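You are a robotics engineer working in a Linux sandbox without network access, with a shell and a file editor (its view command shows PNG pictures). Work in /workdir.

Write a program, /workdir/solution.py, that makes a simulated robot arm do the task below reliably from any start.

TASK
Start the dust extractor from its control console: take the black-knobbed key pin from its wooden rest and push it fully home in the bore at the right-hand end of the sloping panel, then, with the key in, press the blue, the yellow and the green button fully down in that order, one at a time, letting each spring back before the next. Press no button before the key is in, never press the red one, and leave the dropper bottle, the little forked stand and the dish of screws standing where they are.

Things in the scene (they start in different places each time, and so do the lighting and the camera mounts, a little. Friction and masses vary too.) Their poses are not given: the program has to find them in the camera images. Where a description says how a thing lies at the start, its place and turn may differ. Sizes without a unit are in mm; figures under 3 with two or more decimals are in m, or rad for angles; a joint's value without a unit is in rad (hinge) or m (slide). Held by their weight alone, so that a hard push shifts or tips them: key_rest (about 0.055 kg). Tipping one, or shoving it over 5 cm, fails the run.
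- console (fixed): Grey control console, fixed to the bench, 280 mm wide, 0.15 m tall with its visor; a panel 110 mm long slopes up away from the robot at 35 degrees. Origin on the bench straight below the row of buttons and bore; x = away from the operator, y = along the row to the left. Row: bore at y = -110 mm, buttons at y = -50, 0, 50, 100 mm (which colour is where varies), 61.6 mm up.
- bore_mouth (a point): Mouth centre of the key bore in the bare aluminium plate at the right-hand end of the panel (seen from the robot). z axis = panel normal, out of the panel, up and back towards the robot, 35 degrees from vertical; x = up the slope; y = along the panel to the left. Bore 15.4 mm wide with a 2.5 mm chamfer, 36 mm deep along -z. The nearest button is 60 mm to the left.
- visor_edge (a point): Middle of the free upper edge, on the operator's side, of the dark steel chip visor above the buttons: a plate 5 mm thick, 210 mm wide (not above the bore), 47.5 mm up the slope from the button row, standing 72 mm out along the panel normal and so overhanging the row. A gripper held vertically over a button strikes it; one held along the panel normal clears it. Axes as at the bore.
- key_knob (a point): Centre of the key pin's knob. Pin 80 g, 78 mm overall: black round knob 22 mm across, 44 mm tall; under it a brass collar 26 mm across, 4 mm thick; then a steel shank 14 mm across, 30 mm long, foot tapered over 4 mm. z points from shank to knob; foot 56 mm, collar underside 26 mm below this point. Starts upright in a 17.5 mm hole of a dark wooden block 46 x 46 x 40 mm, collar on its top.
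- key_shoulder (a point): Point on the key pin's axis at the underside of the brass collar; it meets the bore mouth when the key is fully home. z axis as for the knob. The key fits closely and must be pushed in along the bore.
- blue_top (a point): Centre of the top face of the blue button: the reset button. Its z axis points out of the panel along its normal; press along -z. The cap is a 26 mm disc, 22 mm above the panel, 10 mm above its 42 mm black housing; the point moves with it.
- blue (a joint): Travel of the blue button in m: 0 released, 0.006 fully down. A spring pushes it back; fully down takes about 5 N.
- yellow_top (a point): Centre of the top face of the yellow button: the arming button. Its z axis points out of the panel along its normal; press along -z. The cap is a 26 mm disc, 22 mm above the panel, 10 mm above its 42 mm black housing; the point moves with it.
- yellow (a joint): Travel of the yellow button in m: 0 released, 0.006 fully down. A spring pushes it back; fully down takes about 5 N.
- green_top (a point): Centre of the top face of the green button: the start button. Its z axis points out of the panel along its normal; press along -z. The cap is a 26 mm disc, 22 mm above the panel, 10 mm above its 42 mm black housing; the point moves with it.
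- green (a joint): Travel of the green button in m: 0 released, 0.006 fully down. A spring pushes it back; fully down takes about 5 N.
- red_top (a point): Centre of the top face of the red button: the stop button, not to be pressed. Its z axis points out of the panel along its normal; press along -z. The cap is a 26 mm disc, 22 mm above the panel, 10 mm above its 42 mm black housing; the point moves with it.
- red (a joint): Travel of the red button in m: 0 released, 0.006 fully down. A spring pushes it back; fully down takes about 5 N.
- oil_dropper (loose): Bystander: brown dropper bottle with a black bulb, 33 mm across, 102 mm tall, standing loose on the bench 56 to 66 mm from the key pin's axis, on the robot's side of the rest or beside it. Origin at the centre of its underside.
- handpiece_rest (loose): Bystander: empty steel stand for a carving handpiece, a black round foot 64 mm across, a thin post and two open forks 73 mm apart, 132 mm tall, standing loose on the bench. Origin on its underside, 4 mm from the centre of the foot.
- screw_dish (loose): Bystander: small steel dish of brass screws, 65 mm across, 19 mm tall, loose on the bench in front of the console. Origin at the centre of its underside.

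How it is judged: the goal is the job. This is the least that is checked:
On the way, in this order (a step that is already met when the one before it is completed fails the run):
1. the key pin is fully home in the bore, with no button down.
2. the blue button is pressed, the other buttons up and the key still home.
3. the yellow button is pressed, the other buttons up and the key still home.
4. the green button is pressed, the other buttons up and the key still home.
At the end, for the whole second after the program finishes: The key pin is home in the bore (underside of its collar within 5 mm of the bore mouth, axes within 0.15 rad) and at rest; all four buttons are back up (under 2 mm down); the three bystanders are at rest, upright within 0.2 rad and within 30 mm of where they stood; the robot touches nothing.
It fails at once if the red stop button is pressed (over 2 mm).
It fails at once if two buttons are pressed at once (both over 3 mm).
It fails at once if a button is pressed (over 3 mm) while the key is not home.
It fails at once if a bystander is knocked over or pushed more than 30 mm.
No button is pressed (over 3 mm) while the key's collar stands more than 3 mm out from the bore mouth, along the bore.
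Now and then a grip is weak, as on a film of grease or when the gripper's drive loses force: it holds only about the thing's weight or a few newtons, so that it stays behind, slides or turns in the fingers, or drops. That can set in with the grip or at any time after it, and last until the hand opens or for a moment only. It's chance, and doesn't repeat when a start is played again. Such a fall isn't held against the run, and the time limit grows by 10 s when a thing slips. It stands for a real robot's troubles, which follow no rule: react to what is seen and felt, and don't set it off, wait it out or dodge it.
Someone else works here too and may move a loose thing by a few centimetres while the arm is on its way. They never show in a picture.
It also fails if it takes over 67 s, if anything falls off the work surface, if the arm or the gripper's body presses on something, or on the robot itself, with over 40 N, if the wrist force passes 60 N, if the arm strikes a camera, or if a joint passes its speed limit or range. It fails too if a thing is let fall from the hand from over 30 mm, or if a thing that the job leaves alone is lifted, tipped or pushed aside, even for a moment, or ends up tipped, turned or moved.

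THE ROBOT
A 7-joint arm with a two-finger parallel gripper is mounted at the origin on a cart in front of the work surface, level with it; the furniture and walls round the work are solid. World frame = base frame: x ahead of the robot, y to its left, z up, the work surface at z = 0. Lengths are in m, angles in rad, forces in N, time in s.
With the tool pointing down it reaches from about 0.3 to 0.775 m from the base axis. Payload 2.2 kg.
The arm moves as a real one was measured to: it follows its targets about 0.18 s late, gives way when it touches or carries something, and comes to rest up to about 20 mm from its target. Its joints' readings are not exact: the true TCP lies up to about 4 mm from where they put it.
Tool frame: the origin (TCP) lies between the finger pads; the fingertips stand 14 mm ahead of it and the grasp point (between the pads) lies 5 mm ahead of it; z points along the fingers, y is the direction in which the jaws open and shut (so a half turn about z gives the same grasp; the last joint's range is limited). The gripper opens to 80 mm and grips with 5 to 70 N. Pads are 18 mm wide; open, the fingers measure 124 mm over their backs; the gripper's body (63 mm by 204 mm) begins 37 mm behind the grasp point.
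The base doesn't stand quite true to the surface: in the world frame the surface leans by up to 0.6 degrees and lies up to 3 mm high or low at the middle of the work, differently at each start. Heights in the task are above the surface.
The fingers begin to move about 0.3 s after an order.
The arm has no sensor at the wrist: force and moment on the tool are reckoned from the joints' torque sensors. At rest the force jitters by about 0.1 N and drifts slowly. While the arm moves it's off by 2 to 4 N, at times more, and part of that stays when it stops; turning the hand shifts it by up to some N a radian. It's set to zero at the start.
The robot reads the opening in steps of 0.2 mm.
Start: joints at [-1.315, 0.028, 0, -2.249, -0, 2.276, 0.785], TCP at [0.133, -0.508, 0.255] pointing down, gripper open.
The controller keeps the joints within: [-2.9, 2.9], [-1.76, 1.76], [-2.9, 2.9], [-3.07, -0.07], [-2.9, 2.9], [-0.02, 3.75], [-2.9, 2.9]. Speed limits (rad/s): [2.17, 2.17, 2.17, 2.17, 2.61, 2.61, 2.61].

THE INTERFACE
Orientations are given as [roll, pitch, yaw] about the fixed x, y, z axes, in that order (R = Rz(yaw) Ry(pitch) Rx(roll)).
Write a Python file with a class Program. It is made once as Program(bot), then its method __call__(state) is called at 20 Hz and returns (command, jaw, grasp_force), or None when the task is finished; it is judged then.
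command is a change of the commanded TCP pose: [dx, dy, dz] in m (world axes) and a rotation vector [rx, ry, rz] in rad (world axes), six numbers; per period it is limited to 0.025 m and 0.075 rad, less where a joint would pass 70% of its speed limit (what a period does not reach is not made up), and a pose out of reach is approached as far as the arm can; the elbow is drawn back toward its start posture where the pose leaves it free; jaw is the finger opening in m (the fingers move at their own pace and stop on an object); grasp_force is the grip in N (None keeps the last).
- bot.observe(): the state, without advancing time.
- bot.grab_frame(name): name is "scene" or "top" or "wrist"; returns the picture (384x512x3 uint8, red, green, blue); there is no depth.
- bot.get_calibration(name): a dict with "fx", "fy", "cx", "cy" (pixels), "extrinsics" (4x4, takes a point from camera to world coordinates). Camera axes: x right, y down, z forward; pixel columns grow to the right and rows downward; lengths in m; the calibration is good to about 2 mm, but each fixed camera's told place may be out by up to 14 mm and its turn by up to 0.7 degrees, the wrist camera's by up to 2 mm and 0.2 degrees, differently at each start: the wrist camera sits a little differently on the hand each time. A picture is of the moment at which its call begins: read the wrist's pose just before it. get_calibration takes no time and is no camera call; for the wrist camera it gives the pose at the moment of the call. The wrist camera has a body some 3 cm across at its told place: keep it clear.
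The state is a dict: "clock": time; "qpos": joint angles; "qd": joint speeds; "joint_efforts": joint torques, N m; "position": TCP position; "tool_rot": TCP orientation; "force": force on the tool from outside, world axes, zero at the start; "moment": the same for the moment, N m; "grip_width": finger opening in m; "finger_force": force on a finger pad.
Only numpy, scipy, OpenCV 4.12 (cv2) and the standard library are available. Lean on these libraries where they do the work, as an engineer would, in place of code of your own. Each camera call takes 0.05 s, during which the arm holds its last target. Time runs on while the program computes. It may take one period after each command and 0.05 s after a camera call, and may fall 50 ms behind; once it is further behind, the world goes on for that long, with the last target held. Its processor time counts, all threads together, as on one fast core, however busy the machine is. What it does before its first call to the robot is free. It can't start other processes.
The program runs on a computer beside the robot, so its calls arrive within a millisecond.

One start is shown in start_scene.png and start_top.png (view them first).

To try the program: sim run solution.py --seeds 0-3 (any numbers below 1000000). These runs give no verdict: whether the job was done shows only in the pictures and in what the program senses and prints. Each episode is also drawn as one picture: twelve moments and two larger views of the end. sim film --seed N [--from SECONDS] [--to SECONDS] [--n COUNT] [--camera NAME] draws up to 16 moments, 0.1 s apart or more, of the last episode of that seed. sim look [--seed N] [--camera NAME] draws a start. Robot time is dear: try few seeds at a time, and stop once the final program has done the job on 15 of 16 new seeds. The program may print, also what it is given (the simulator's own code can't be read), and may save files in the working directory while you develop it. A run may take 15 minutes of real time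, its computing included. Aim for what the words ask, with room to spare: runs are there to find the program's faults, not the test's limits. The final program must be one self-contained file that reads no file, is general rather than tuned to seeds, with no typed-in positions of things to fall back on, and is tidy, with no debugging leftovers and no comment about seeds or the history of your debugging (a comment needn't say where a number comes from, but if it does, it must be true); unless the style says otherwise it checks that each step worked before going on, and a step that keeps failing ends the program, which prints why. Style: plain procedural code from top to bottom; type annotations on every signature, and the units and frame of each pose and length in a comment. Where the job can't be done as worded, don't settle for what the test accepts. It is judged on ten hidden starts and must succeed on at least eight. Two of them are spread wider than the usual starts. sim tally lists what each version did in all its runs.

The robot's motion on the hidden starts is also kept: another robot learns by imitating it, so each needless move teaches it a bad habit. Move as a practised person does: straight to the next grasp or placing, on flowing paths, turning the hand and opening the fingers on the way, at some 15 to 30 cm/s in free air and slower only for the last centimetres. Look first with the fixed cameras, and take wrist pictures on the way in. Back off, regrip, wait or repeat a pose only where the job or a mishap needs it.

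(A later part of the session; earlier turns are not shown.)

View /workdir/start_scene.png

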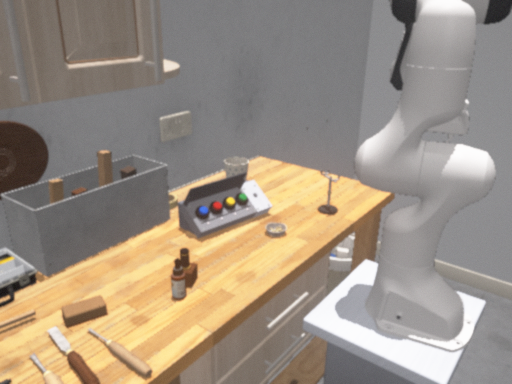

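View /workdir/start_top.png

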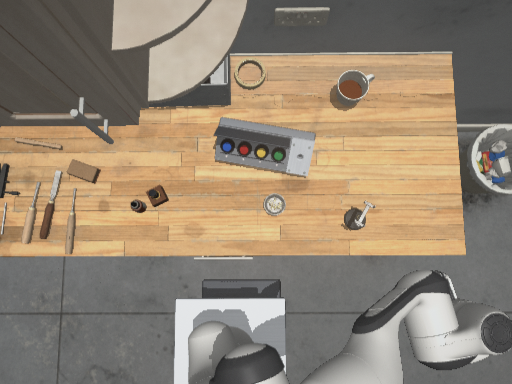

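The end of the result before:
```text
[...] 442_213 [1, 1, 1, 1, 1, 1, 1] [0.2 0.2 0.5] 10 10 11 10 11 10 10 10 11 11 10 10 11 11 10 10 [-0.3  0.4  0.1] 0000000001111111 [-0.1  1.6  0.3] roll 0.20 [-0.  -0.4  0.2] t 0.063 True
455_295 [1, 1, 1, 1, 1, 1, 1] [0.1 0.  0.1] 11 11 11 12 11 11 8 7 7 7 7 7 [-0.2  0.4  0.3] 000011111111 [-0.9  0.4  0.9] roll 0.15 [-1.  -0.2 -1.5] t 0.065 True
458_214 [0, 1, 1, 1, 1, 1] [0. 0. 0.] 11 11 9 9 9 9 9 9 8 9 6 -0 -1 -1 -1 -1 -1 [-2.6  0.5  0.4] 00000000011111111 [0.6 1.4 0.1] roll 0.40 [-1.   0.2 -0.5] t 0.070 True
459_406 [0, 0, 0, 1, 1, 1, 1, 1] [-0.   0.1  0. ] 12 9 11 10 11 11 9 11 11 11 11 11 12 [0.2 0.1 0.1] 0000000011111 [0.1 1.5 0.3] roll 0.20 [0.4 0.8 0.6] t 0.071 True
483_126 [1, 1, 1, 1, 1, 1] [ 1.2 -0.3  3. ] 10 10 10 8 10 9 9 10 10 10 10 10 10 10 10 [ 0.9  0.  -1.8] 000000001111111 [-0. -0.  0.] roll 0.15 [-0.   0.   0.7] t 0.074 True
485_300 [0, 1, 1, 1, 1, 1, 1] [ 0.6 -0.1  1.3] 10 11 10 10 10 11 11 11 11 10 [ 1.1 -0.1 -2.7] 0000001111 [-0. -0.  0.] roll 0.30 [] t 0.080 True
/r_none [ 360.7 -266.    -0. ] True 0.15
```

```bash
cd /workdir && cat -n solution.py | sed -n 1,480p
```

```bash
cd /workdir && cat -n solution.py | sed -n 480,1000p
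```

```bash
cd /workdir && cat dev.py show.py replay.py; sim tally; ls; ls keep data | head -100
```

```text
     1	"""Start the dust extractor: key pin into its bore, then the blue, yellow and green buttons.
     2	
     3	Lengths are in m, angles in rad, forces in N, times in s. A pose is a 4x4 matrix that takes
     4	points from the named frame to the world (robot base) frame, unless its comment says otherwise.
     5	Frames:
     6	  hand     origin at the TCP, z along the fingers, y along the jaws' travel, camera on the +x side
     7	  key      origin on the axis at the collar's underside, z towards the knob
     8	  console  origin on the bench below the row, x away from the robot, y along the row, z up
     9	  panel    origin on the panel above the console's, x up the slope, y along the row, z outwards
    10	A twist is a shift (m) followed by a rotation vector (rad), both in world axes.
    11	Functions that move the arm are generators, which yield one command per period.
    12	"""
    13	import itertools
    14	from collections import deque
    15	from dataclasses import dataclass, field
    16	from typing import Any, Generator, NamedTuple
    17	
    18	import cv2
    19	import numpy as np
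    20	from numpy.typing import ArrayLike
    21	from scipy.optimize import least_squares
    22	from scipy.spatial.transform import Rotation
    23	from scipy.stats import qmc
    24	
    25	cv2.setNumThreads(1)
    26	
    27	Array = np.ndarray
    28	Command = tuple[Array, float, float]  # twist, jaw opening (m), grip force (N)
    29	Steps = Generator[Command, None, Any]
    30	Shape = list[tuple[Array, tuple[int, int, int]]]  # convex parts (points, RGB), back to front
    31	
    32	X, Y, Z = np.eye(3)
    33	
    34	# The arm's links: modified Denavit-Hartenberg a (m), d (m), alpha (rad).
    35	LINKS = [(0, 0.333, 0), (0, 0, -np.pi / 2), (0, 0.316, np.pi / 2), (0.0825, 0, np.pi / 2),
    36	         (-0.0825, 0.384, -np.pi / 2), (0, 0, np.pi / 2), (0.088, 0, np.pi / 2)]
    37	TCP_REACH = 0.2056  # m along the last joint's axis
    38	FINGERTIP, GRASP_POINT = 0.014, 0.005  # m along the hand's z
    39	# Fitted to wrist pictures of the bench: true joint angle less its reading, and a picture's age.
    40	JOINT_BIAS = np.radians([0, -0.19, 0.05, -0.07, 1.44, -0.18, -2.83])  # rad
    41	PICTURE_LAG = 0.008  # s
    42	# A rough model of how the arm follows its target, for feedforward and prediction.
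    43	PERIOD, DEAD_TIME, SETTLE_TIME = 0.05, 0.145, 0.095  # s
    44	JOINT_STIFFNESS = np.array([78, 25, 36, 19, 43, 25, 8.7])  # N m/rad
    45	HAND_STIFFNESS = np.array([212, 212, 212, 14, 14, 14])  # N/m, N m/rad
    46	JOINT_FRICTION = np.array([0.8, 0.58, 0.31, 0.57, 0.76, 0.42, 0.35])  # N m
    47	JOINT_DAMPING = np.array([0, 1.2, 0.3, 1.1, 0.1, 0, 0])  # N m s/rad, beyond the common lag
    48	
    49	# The console (m, panel frame).
    50	SLOPE = np.radians(35)  # rad
    51	ROW_HEIGHT = 0.0616  # m above the bench
    52	BORE_Y = -0.110
    53	SLOTS_Y = (-0.05, 0.0, 0.05, 0.10)
    54	CAP_RADIUS, CAP_TOP, HOUSING_TOP, BUTTON_TRAVEL = 0.013, 0.022, 0.012, 0.006
    55	HUES = {"blue": 218.0, "yellow": 51.0, "green": 135.0, "red": 0.0}  # degrees
    56	SEQUENCE = ("blue", "yellow", "green")
    57	
    58	# The key (m, key frame) and its rest.
    59	KNOB_RADIUS, KNOB_TOP, COLLAR_RADIUS, COLLAR_TOP, SHANK = 0.011, 0.048, 0.013, 0.004, 0.030
    60	BAND = (0.0374, 0.0408)  # the brass band round the knob, as measured in wrist pictures
    61	KNOB_SCALE = 0.98  # size at which the knob's edges show, against the figures above
    62	REST_TOP = 0.040  # m above the bench
    63	
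    64	# How the job is done.
    65	LEVER = np.array([1, 1, 1, 0.25, 0.25, 0.25])  # m of path per m of shift and per rad of turn
    66	FAST, BRISK, GENTLE, SLOW = 0.25, 0.16, 0.09, 0.035  # m/s
    67	ACCELERATION, BRAKING = 0.9, 0.4  # m/s^2
    68	TRIM_GAIN = 0.6  # share of the tracking error worked off per period
    69	JAW_OPEN, JAW_NARROW, JAW_SHUT = 0.048, 0.038, 0.0  # m
    70	GRIP_FORCE, PIVOT_FORCE = 40.0, 1.2  # N on a pad
    71	SEAT_FORCE, PRESS_FORCE, REST_FORCE = 15.0, 11.0, 8.0  # N
    72	GRASP_HEIGHT, PIVOT_HEIGHT = 0.028, 0.038  # m, grasp point along the key's z
    73	GRASP_LEAN = 0.17  # rad between hand and key: keeps the wrist clear of its singularity at the bore
    74	BORE_ROLL = 0.15  # rad about the bore: swings the hand's left end away from the visor
    75	CARRY_HEIGHT = 0.175  # m, world z of the carried key's origin
    76	TRIES = 4
    77	
    78	SAMPLES = 2 * qmc.Halton(4, seed=0).random(3000) - 1  # evenly spread over [-1, 1]^4
    79	
    80	
    81	class TaskFailed(Exception):
    82	    """A step that cannot be completed; the message says why."""
    83	
    84	
    85	class View(NamedTuple):
    86	    image: Array  # RGB
    87	    matrix: Array  # 3x3 intrinsics, px
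    88	    pose: Array  # camera pose
    89	    hand: Array  # hand pose when the picture was taken
    90	
    91	
    92	@dataclass
    93	class Arm:
    94	    bot: Any
    95	    state: dict
    96	    pose: Array  # hand pose, corrected for the joint bias
    97	    aim: Array  # hand pose on the planned path
    98	    velocity: Array = field(default_factory=lambda: np.zeros(6))  # twist of the aim per s
    99	    sliding: Array = field(default_factory=lambda: np.zeros(7))  # each joint's friction, -1 to 1
   100	    lead: Array = field(default_factory=lambda: np.zeros(6))  # twist sent to overcome friction
   101	    sent: deque = field(default_factory=lambda: deque(maxlen=20))  # (time, twist) commanded
   102	    jaw: float = JAW_OPEN  # m
   103	    last_look: float = -np.inf  # s
   104	
   105	
   106	@dataclass
   107	class Scene:
   108	    console: Array  # x, y, z (m, world) and yaw (rad) of the console frame
   109	    top_console: Array  # the same as the top camera has it, which gives that camera's error
   110	    slots: dict[str, float]  # m, each colour's y in the panel frame
   111	    bore: Array  # m, panel frame: centre of the mouth
   112	    rest: Array  # m, world: centre of the underside
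   113	    rest_yaw: float  # rad, world
   114	    dropper: Array  # m, world: centre of the underside
   115	    stand: Array | None  # pose as the top camera has it: origin under the post, x along the bar
   116	    key: Array  # key pose while it is not held
   117	    held: Array  # key pose in the hand frame while it is held
   118	
   119	
   120	# ---------------------------------------------------------------- geometry
   121	
   122	def shift(offset: ArrayLike) -> Array:
   123	    """Pose that shifts by offset (m)."""
   124	    pose = np.eye(4)
   125	    pose[:3, 3] = offset
   126	    return pose
   127	
   128	
   129	def turn(vector: ArrayLike) -> Array:
   130	    """Pose that turns by a rotation vector (rad)."""
   131	    pose = np.eye(4)
   132	    pose[:3, :3] = cv2.Rodrigues(np.array(vector, float))[0]
   133	    return pose
   134	
   135	
   136	def apply(pose: Array, points: ArrayLike) -> Array:
   137	    """Points (m) taken from a pose's frame to its parent's."""
   138	    return np.asarray(points) @ pose[:3, :3].T + pose[:3, 3]
   139	
   140	
   141	def bearing(vector: Array) -> float:
   142	    """Direction (rad) of a vector about the world's z."""
   143	    return float(np.arctan2(vector[1], vector[0]))
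   144	
   145	
   146	def twist_to(start: Array, goal: Array) -> Array:
   147	    """Twist from one pose to another."""
   148	    spin = Rotation.from_matrix(goal[:3, :3] @ start[:3, :3].T).as_rotvec()
   149	    return np.r_[goal[:3, 3] - start[:3, 3], spin]
   150	
   151	
   152	def moved(pose: Array, twist: Array) -> Array:
   153	    """A pose after a twist."""
   154	    result = turn(twist[3:]) @ pose
   155	    result[:3, 3] = pose[:3, 3] + twist[:3]
   156	    return result
   157	
   158	
   159	def length(twist: Array) -> float:
   160	    """Path length (m) of a twist, turning included."""
   161	    return float(np.linalg.norm(twist * LEVER))
   162	
   163	
   164	def capped(twist: Array, limit: float) -> Array:
   165	    """A twist shortened to at most limit (m)."""
   166	    return twist * min(1.0, limit / max(length(twist), 1e-9))
   167	
   168	
   169	def across(twist: Array, axis: Array) -> Array:
   170	    """A twist without its shift along a world axis."""
   171	    return twist - np.r_[axis * (twist[:3] @ axis), 0, 0, 0]
   172	
   173	
   174	def offsets(pose: Array, goal: Array, axis: Array) -> tuple[float, float]:
   175	    """How far (m) a pose lies out from a goal along a world axis, and how far off otherwise."""
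   176	    twist = twist_to(goal, pose)
   177	    return float(twist[:3] @ axis), length(across(twist, axis) * [1, 1, 1, 0.3, 0.3, 0.3])
   178	
   179	
   180	def ring(radius: float, z: float) -> Array:
   181	    """Points (m) of a circle about the z axis."""
   182	    angles = np.linspace(0, 2 * np.pi, 24, endpoint=False)
   183	    return np.column_stack([radius * np.cos(angles), radius * np.sin(angles), np.full(24, z)])
   184	
   185	
   186	def drum(radius: float, bottom: float, top: float) -> Array:
   187	    """Points (m) of a cylinder's two rims."""
   188	    return np.vstack([ring(radius, bottom), ring(radius, top)])
   189	
   190	
   191	def grid(xs: ArrayLike, ys: ArrayLike, zs: ArrayLike) -> Array:
   192	    """Points (m) at every combination of the coordinates."""
   193	    return np.array(list(itertools.product(xs, ys, zs)), float)
   194	
   195	
   196	def panel_pose(console: Array) -> Array:
   197	    """Panel pose for a console's x, y, z (m, world) and yaw (rad)."""
   198	    return shift(console[:3] + Z * ROW_HEIGHT) @ turn(Z * console[3]) @ turn(-Y * SLOPE)
   199	
   200	
   201	def socket_pose(scene: Scene, socket: str) -> Array:
   202	    """Key pose when it is fully home in the "bore" or the "rest"."""
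   203	    if socket == "bore":
   204	        return panel_pose(scene.console) @ shift(scene.bore)
   205	    return shift(scene.rest + Z * REST_TOP)
   206	
   207	
   208	def lying_pose(place: Array, heading: float) -> Array:
   209	    """Key pose on its side, y up, over place (m, world) with the knob towards heading (rad)."""
   210	    return shift(place + Z * COLLAR_RADIUS) @ turn(Z * (heading + np.pi / 2)) @ turn(X * np.pi / 2)
   211	
   212	
   213	def grip(height: float, lean: float) -> Array:
   214	    """Key pose in the hand frame, grasped at height (m, key frame) with the hand leaning (rad)."""
   215	    return shift(Z * GRASP_POINT) @ turn(X * np.pi) @ turn(-Y * lean) @ shift(-Z * height)
   216	
   217	
   218	def holding_pose(key: Array, roll: float, held: Array) -> Array:
   219	    """Hand pose that holds the key at a pose, rolled (rad) about its axis; held: hand frame."""
   220	    return key @ turn(Z * roll) @ np.linalg.inv(held)
   221	
   222	
   223	# ---------------------------------------------------------------- moving the arm
   224	
   225	def link_poses(joints: Array) -> Array:
   226	    """Poses of the seven joints and, last, of the hand for the joint angles (rad)."""
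   227	    poses = [np.eye(4)]
   228	    for (a, d, alpha), angle in zip(LINKS, joints):
   229	        poses.append(poses[-1] @ turn(X * alpha) @ shift([a, 0, d]) @ turn(Z * angle))
   230	    return np.array(poses[1:] + [poses[-1] @ shift(Z * TCP_REACH) @ turn(-Z * np.pi / 4)])
   231	
   232	
   233	def sense(arm: Arm, state: dict) -> None:
   234	    arm.state = state
   235	    arm.pose = link_poses(state["qpos"] + JOINT_BIAS)[-1]
   236	
   237	
   238	def now(arm: Arm) -> float:
   239	    """Time (s)."""
   240	    return arm.state["clock"]
   241	
   242	
   243	def holds_key(arm: Arm) -> bool:
   244	    return 0.017 < arm.state["grip_width"] < 0.029
   245	
   246	
   247	def heading_for(arm: Arm) -> Array:
   248	    """Hand pose that the arm will reach once it has caught up with the commands sent."""
   249	    pending = np.zeros(6)
   250	    for time, twist in arm.sent:
   251	        pending += twist * np.exp(-max(0.0, now(arm) - time - DEAD_TIME) / SETTLE_TIME)
   252	    return moved(arm.pose, pending)
   253	
   254	
   255	def friction_step(arm: Arm) -> Array:
   256	    """Twist that renews the target's lead over the hand, to overcome the joints' friction."""
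   257	    poses = link_poses(arm.state["qpos"])
   258	    axes = poses[:7, :3, 2]
   259	    jacobian = np.vstack([np.cross(axes, poses[7, :3, 3] - poses[:7, :3, 3]).T, axes.T])
   260	    rates = arm.state["qd"] + np.linalg.pinv(jacobian) @ (arm.velocity - jacobian @ arm.state["qd"])
   261	    arm.sliding = np.clip(0.85 * arm.sliding + rates / 0.22, -1, 1)
   262	    stiffness = np.diag(JOINT_STIFFNESS) + jacobian.T @ np.diag(HAND_STIFFNESS) @ jacobian
   263	    torques = JOINT_FRICTION * arm.sliding + JOINT_DAMPING * rates
   264	    before, arm.lead = arm.lead, jacobian @ np.linalg.solve(stiffness, torques)
   265	    return arm.lead - before
   266	
   267	
   268	def steer(arm: Arm, goal: Array, speed: float, axis: Array | None = None,
   269	          trim: bool = True) -> Command:
   270	    """One period of smooth motion towards a hand pose at up to speed (m/s).
   271	
   272	    Given a world axis, the path curves in to arrive along it. trim works off the arm's
   273	    tracking error, and must be off in contact.
   274	    """
   275	    elapsed = np.clip(now(arm) - arm.sent[-1][0], PERIOD, 2 * PERIOD) if arm.sent else PERIOD
   276	    error = twist_to(heading_for(arm), arm.aim) if trim else np.zeros(6)
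   277	    ahead = twist_to(arm.aim, goal)
   278	    course = ahead if axis is None else ahead + 3 * across(ahead, axis)
   279	    speed *= np.interp(length(error), [0.02, 0.05], [1, 0.2])
   280	    speed = min(speed, np.sqrt(2 * BRAKING * length(ahead)), length(ahead) / (2 * PERIOD))
   281	    wanted = course * speed / max(length(course), 1e-9)
   282	    arm.velocity = arm.velocity + capped(wanted - arm.velocity, ACCELERATION * elapsed)
   283	    step = capped(arm.velocity * elapsed, 0.018)
   284	    arm.aim = moved(arm.aim, step)
   285	    step = step + capped(TRIM_GAIN * error, 0.005)
   286	    arm.sent.append((now(arm), step))
   287	    return step + friction_step(arm), arm.jaw, GRIP_FORCE
   288	
   289	
   290	def home_in(arm: Arm, goal: Array, axis: Array, slack: float, landing: float) -> Command:
   291	    """One period of curving in to a hand pose from out along a world axis.
   292	
   293	    The goal is passed at the landing speed (m/s), and only within slack (m) of the axis.
   294	    """
   295	    out, aside = offsets(heading_for(arm), goal, axis)
   296	    aside = max(aside, 0.6 * offsets(arm.pose, goal, axis)[1])
   297	    hover = np.interp(aside, [slack, 2 * slack, 0.04], [-0.02, 0.008, 0.03])
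   298	    speed = min(FAST, landing + 2.6 * max(0.0, np.hypot(max(out, 0), aside) - 0.011))
   299	    return steer(arm, shift(axis * hover) @ goal, speed, axis)
   300	
   301	
   302	def check_time(arm: Arm, deadline: float, what: str) -> None:
   303	    if now(arm) > deadline:
   304	        raise TaskFailed(f"the hand could not get to {what}")
   305	
   306	
   307	def glide(arm: Arm, goal: Array, speed: float, blend: float) -> Steps:
   308	    """Move towards a hand pose, and hand over to the next move blend (m) short of it."""
   309	    deadline = now(arm) + 8
   310	    while length(twist_to(arm.aim, goal)) > blend:
   311	        check_time(arm, deadline, "a waypoint")
   312	        yield steer(arm, goal, speed)
   313	
   314	
   315	def push(arm: Arm, seat: Array, axis: Array, force: float, speed: float = SLOW) -> Steps:
   316	    """Push against a world axis until force (N) is felt, or the hand is well past a seat pose."""
   317	    unloaded, felt = arm.state["force"] @ axis, 0.0
   318	    goal = shift(-0.04 * axis) @ seat
   319	    while (felt < force and offsets(arm.pose, seat, axis)[0] > -0.005
   320	           and offsets(arm.aim, goal, axis)[0] > 0.002):
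   321	        yield steer(arm, goal, speed, axis, trim=felt < 4)
   322	        felt = arm.state["force"] @ axis - unloaded
   323	
   324	
   325	def ease_off(arm: Arm, axis: Array) -> Command:
   326	    """End a push against a world axis: bring the target back to where the hand is."""
   327	    give = np.clip(0.9 * offsets(arm.pose, arm.aim, axis)[0], 0, 0.024)
   328	    arm.aim, arm.velocity = arm.pose.copy(), np.zeros(6)
   329	    arm.sent.clear()
   330	    return np.r_[axis * give, 0, 0, 0], arm.jaw, GRIP_FORCE
   331	
   332	
   333	def close_jaw(arm: Arm, goal: Array, opening: float) -> Steps:
   334	    """Settle at a hand pose while the fingers close to opening (m) or stop on something."""
   335	    arm.jaw, ordered, before = opening, now(arm), np.inf
   336	    while now(arm) < ordered + 0.6 or before - arm.state["grip_width"] > 0.0015:
   337	        before = arm.state["grip_width"]
   338	        yield steer(arm, goal, SLOW, trim=before > 0.03)
   339	
   340	
   341	def let_go(arm: Arm, axis: Array) -> Steps:
   342	    """End a push against a world axis and open the fingers until they are off the knob."""
   343	    arm.jaw, deadline = JAW_NARROW, now(arm) + 2
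   344	    yield ease_off(arm, axis)
   345	    while arm.state["grip_width"] < 0.03:
   346	        if now(arm) > deadline:
   347	            raise TaskFailed("the fingers do not open")
   348	        yield steer(arm, arm.aim, SLOW, trim=False)
   349	
   350	
   351	# ---------------------------------------------------------------- pictures
   352	
   353	def look(arm: Arm, camera: str) -> View:
   354	    sense(arm, arm.bot.observe())
   355	    joints, rates = arm.state["qpos"], arm.state["qd"]
   356	    calibration = arm.bot.get_calibration(camera)
   357	    image = arm.bot.grab_frame(camera)
   358	    arm.last_look = now(arm)
   359	    sense(arm, arm.bot.observe())
   360	    matrix = np.array([[calibration["fx"], 0, calibration["cx"]],
   361	                       [0, calibration["fy"], calibration["cy"]], [0, 0, 1]])
   362	    pose = np.array(calibration["extrinsics"], float)
   363	    hand = link_poses(joints + JOINT_BIAS - PICTURE_LAG * rates)[-1]
   364	    if camera == "wrist":
   365	        pose = hand @ np.linalg.inv(link_poses(joints)[-1]) @ pose
   366	    return View(image, matrix, pose, hand)
   367	
   368	
   369	def look_due(arm: Arm) -> bool:
   370	    return now(arm) - arm.last_look > 0.29
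   371	
   372	
   373	def project(view: View, points: Array) -> Array:
   374	    """Pixels of world points (m)."""
   375	    rays = (points - view.pose[:3, 3]) @ (view.pose[:3, :3] @ view.matrix.T)
   376	    return rays[..., :2] / np.maximum(rays[..., 2:], 1e-3)
   377	
   378	
   379	def in_sight(view: View, point: Array, margin: float) -> bool:
   380	    """Whether a world point (m) lies margin (px) inside the picture."""
   381	    pixel = project(view, point)
   382	    return bool(np.all((pixel > margin) & (pixel + margin < view.image.shape[1::-1])))
   383	
   384	
   385	def on_level(view: View, pixel: Array, height: float) -> Array:
   386	    """World point (m) at the given height (m) that is seen at a pixel."""
   387	    ray = view.pose[:3, :3] @ np.linalg.solve(view.matrix, [*pixel, 1])
   388	    return view.pose[:3, 3] + ray * (height - view.pose[2, 3]) / ray[2]
   389	
   390	
   391	def peaks(scores: Array, count: int) -> Array:
   392	    """(column, row) of the highest local maxima."""
   393	    rows, columns = np.nonzero(scores == cv2.dilate(scores, np.ones((9, 9), np.uint8)))
   394	    return np.column_stack([columns, rows])[np.argsort(-scores[rows, columns])[:count]]
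   395	
   396	
   397	def opponent(image: Array) -> Array:
   398	    """Brightness, red-green and green-blue channels of an RGB picture."""
   399	    return image.astype(np.float32) @ np.float32([[0.33, 2, 0], [0.33, -2, 1], [0.33, 0, -1]])
   400	
   401	
   402	def gradients(channel: Array) -> Array:
   403	    """Slopes (levels per px) of a picture, rightwards and downwards."""
   404	    smooth = cv2.GaussianBlur(channel.astype(np.float32), (0, 0), 0.8)
   405	    return np.dstack(np.gradient(smooth)[::-1])
   406	
   407	
   408	def sample(image: Array, pixels: Array) -> Array:
   409	    return cv2.remap(image, pixels.astype(np.float32), None, cv2.INTER_LINEAR)
   410	
   411	
   412	def match(view: View, shape: Shape, place: Array, reach: float,
   413	          count: int = 1) -> list[tuple[float, Array]]:
   414	    """Best (correlation, world place in m) of a shape on the bench within reach (m) of place."""
   415	    centre = place + Z * np.mean([points[:, 2].mean() for points, _ in shape])
   416	    if not in_sight(view, centre, 0):
   417	        return [(0.0, place)]
   418	    outlines = [project(view, points + place) for points, _ in shape]
   419	    pixels = np.vstack(outlines)
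   420	    border = max(2.0, 0.12 * np.ptp(pixels, axis=0).min())
   421	    low = np.floor(pixels.min(axis=0) - border).astype(int)
   422	    high = np.ceil(pixels.max(axis=0) + border).astype(int)
   423	    width, height = high - low
   424	    radius = int(reach * view.matrix[0, 0] / np.linalg.norm(centre - view.pose[:3, 3])) + 1
   425	    first, last = np.maximum(low - radius, 0), high + radius
   426	    window = view.image[first[1]:last[1], first[0]:last[0]]
   427	    if window.shape[0] < height or window.shape[1] < width:
   428	        return [(0.0, place)]
   429	    sketch = np.full((2 * height, 2 * width, 3), (205, 165, 118), np.uint8)  # the bench's wood
   430	    for outline, (_, colour) in zip(outlines, shape):
   431	        hull = cv2.convexHull(np.int32(((outline - low) * 2 + 0.5) * 16))
   432	        cv2.fillConvexPoly(sketch, hull, colour, shift=4)
   433	    sketch = cv2.resize(sketch, (width, height), interpolation=cv2.INTER_AREA)
   434	    scores = cv2.matchTemplate(opponent(window), opponent(sketch), cv2.TM_CCOEFF_NORMED)
   435	    anchor = project(view, centre) + first - low
   436	    return [(float(scores[peak[1], peak[0]]),
   437	             place + on_level(view, anchor + peak, centre[2]) - centre)
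   438	            for peak in peaks(scores, count)]
   439	
   440	
   441	def posed(shape: Shape, pose: Array) -> Shape:
   442	    """A shape taken from a pose's frame to its parent's."""
   443	    return [(apply(pose, points), colour) for points, colour in shape]
   444	
   445	
   446	def match_turned(view: View, shape: Shape, place: Array, reach: float,
   447	                 yaws: ArrayLike) -> tuple[float, Array, float]:
   448	    """Best correlation, world place (m) and yaw (rad) of a shape within reach (m) of place."""
   449	    fits = [(*match(view, posed(shape, turn(Z * yaw)), place, reach)[0], yaw) for yaw in yaws]
   450	    return fits[np.argmax([fit[0] for fit in fits])]
   451	
   452	
   453	# What things look like (m, from the centre of their undersides; the key in its own frame).
   454	KEY = [(drum(0.007, -SHANK, 0), (150, 150, 150)),
   455	       (drum(COLLAR_RADIUS, 0, COLLAR_TOP), (140, 120, 55)),
   456	       (drum(KNOB_RADIUS, COLLAR_TOP, KNOB_TOP), (25, 25, 25))]
   457	BLOCK = [(grid([-0.023, 0.023], [-0.023, 0.023], [0, REST_TOP]), (50, 35, 30)),
   458	         (grid([-0.023, 0.023], [-0.023, 0.023], [REST_TOP]), (105, 65, 50))]
   459	FULL_REST = BLOCK + posed(KEY[1:] + [(ring(KNOB_RADIUS, KNOB_TOP), (50, 50, 50))],
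   460	                          shift(Z * REST_TOP))
   461	REST_YAWS = np.arange(6) * np.pi / 12  # rad
   462	DROPPER = [(drum(0.0165, 0, 0.055), (80, 68, 62)),
   463	           (np.vstack([ring(0.0165, 0.055), ring(0.009, 0.066)]), (100, 50, 35)),
   464	           (drum(0.011, 0.066, 0.078), (70, 68, 66)), (drum(0.007, 0.078, 0.102), (22, 22, 22))]
   465	STAND = [(drum(0.032, 0, 0.008), (60, 60, 60)), (drum(0.004, 0.008, 0.11), (170, 170, 165)),
   466	         (grid([-0.04, 0.04], [-0.005, 0.005], [0.105, 0.112]), (205, 205, 205))]
   467	
   468	
   469	def find_console(view: View) -> tuple[Array, dict[str, float]]:
   470	    """The console and each colour's slot (as in Scene), from the four caps in the top picture."""
   471	    cell = 0.003  # m per pixel of a plan of the arm's reach, drawn at the caps' height
   472	    corner = np.array([0.3, -0.45, ROW_HEIGHT + CAP_TOP * np.cos(SLOPE)])  # m, world
   473	    warp = (view.matrix @ view.pose[:3, :3].T
   474	            @ np.column_stack([X * cell, Y * cell, corner - view.pose[:3, 3]]))
   475	    plan = cv2.warpPerspective(view.image, warp, (180, 300),
   476	                               flags=cv2.INTER_LINEAR | cv2.WARP_INVERSE_MAP)
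   477	    red, green, blue = cv2.split(plan.astype(np.float32))
   478	    tints = {"blue": blue - np.maximum(red, green), "yellow": np.minimum(red, green) - blue,
   479	             "green": green - np.maximum(red, blue), "red": red - np.maximum(green, blue)}
   480	    radius = np.hypot(*np.mgrid[-7:8, -7:8]) * cell
```

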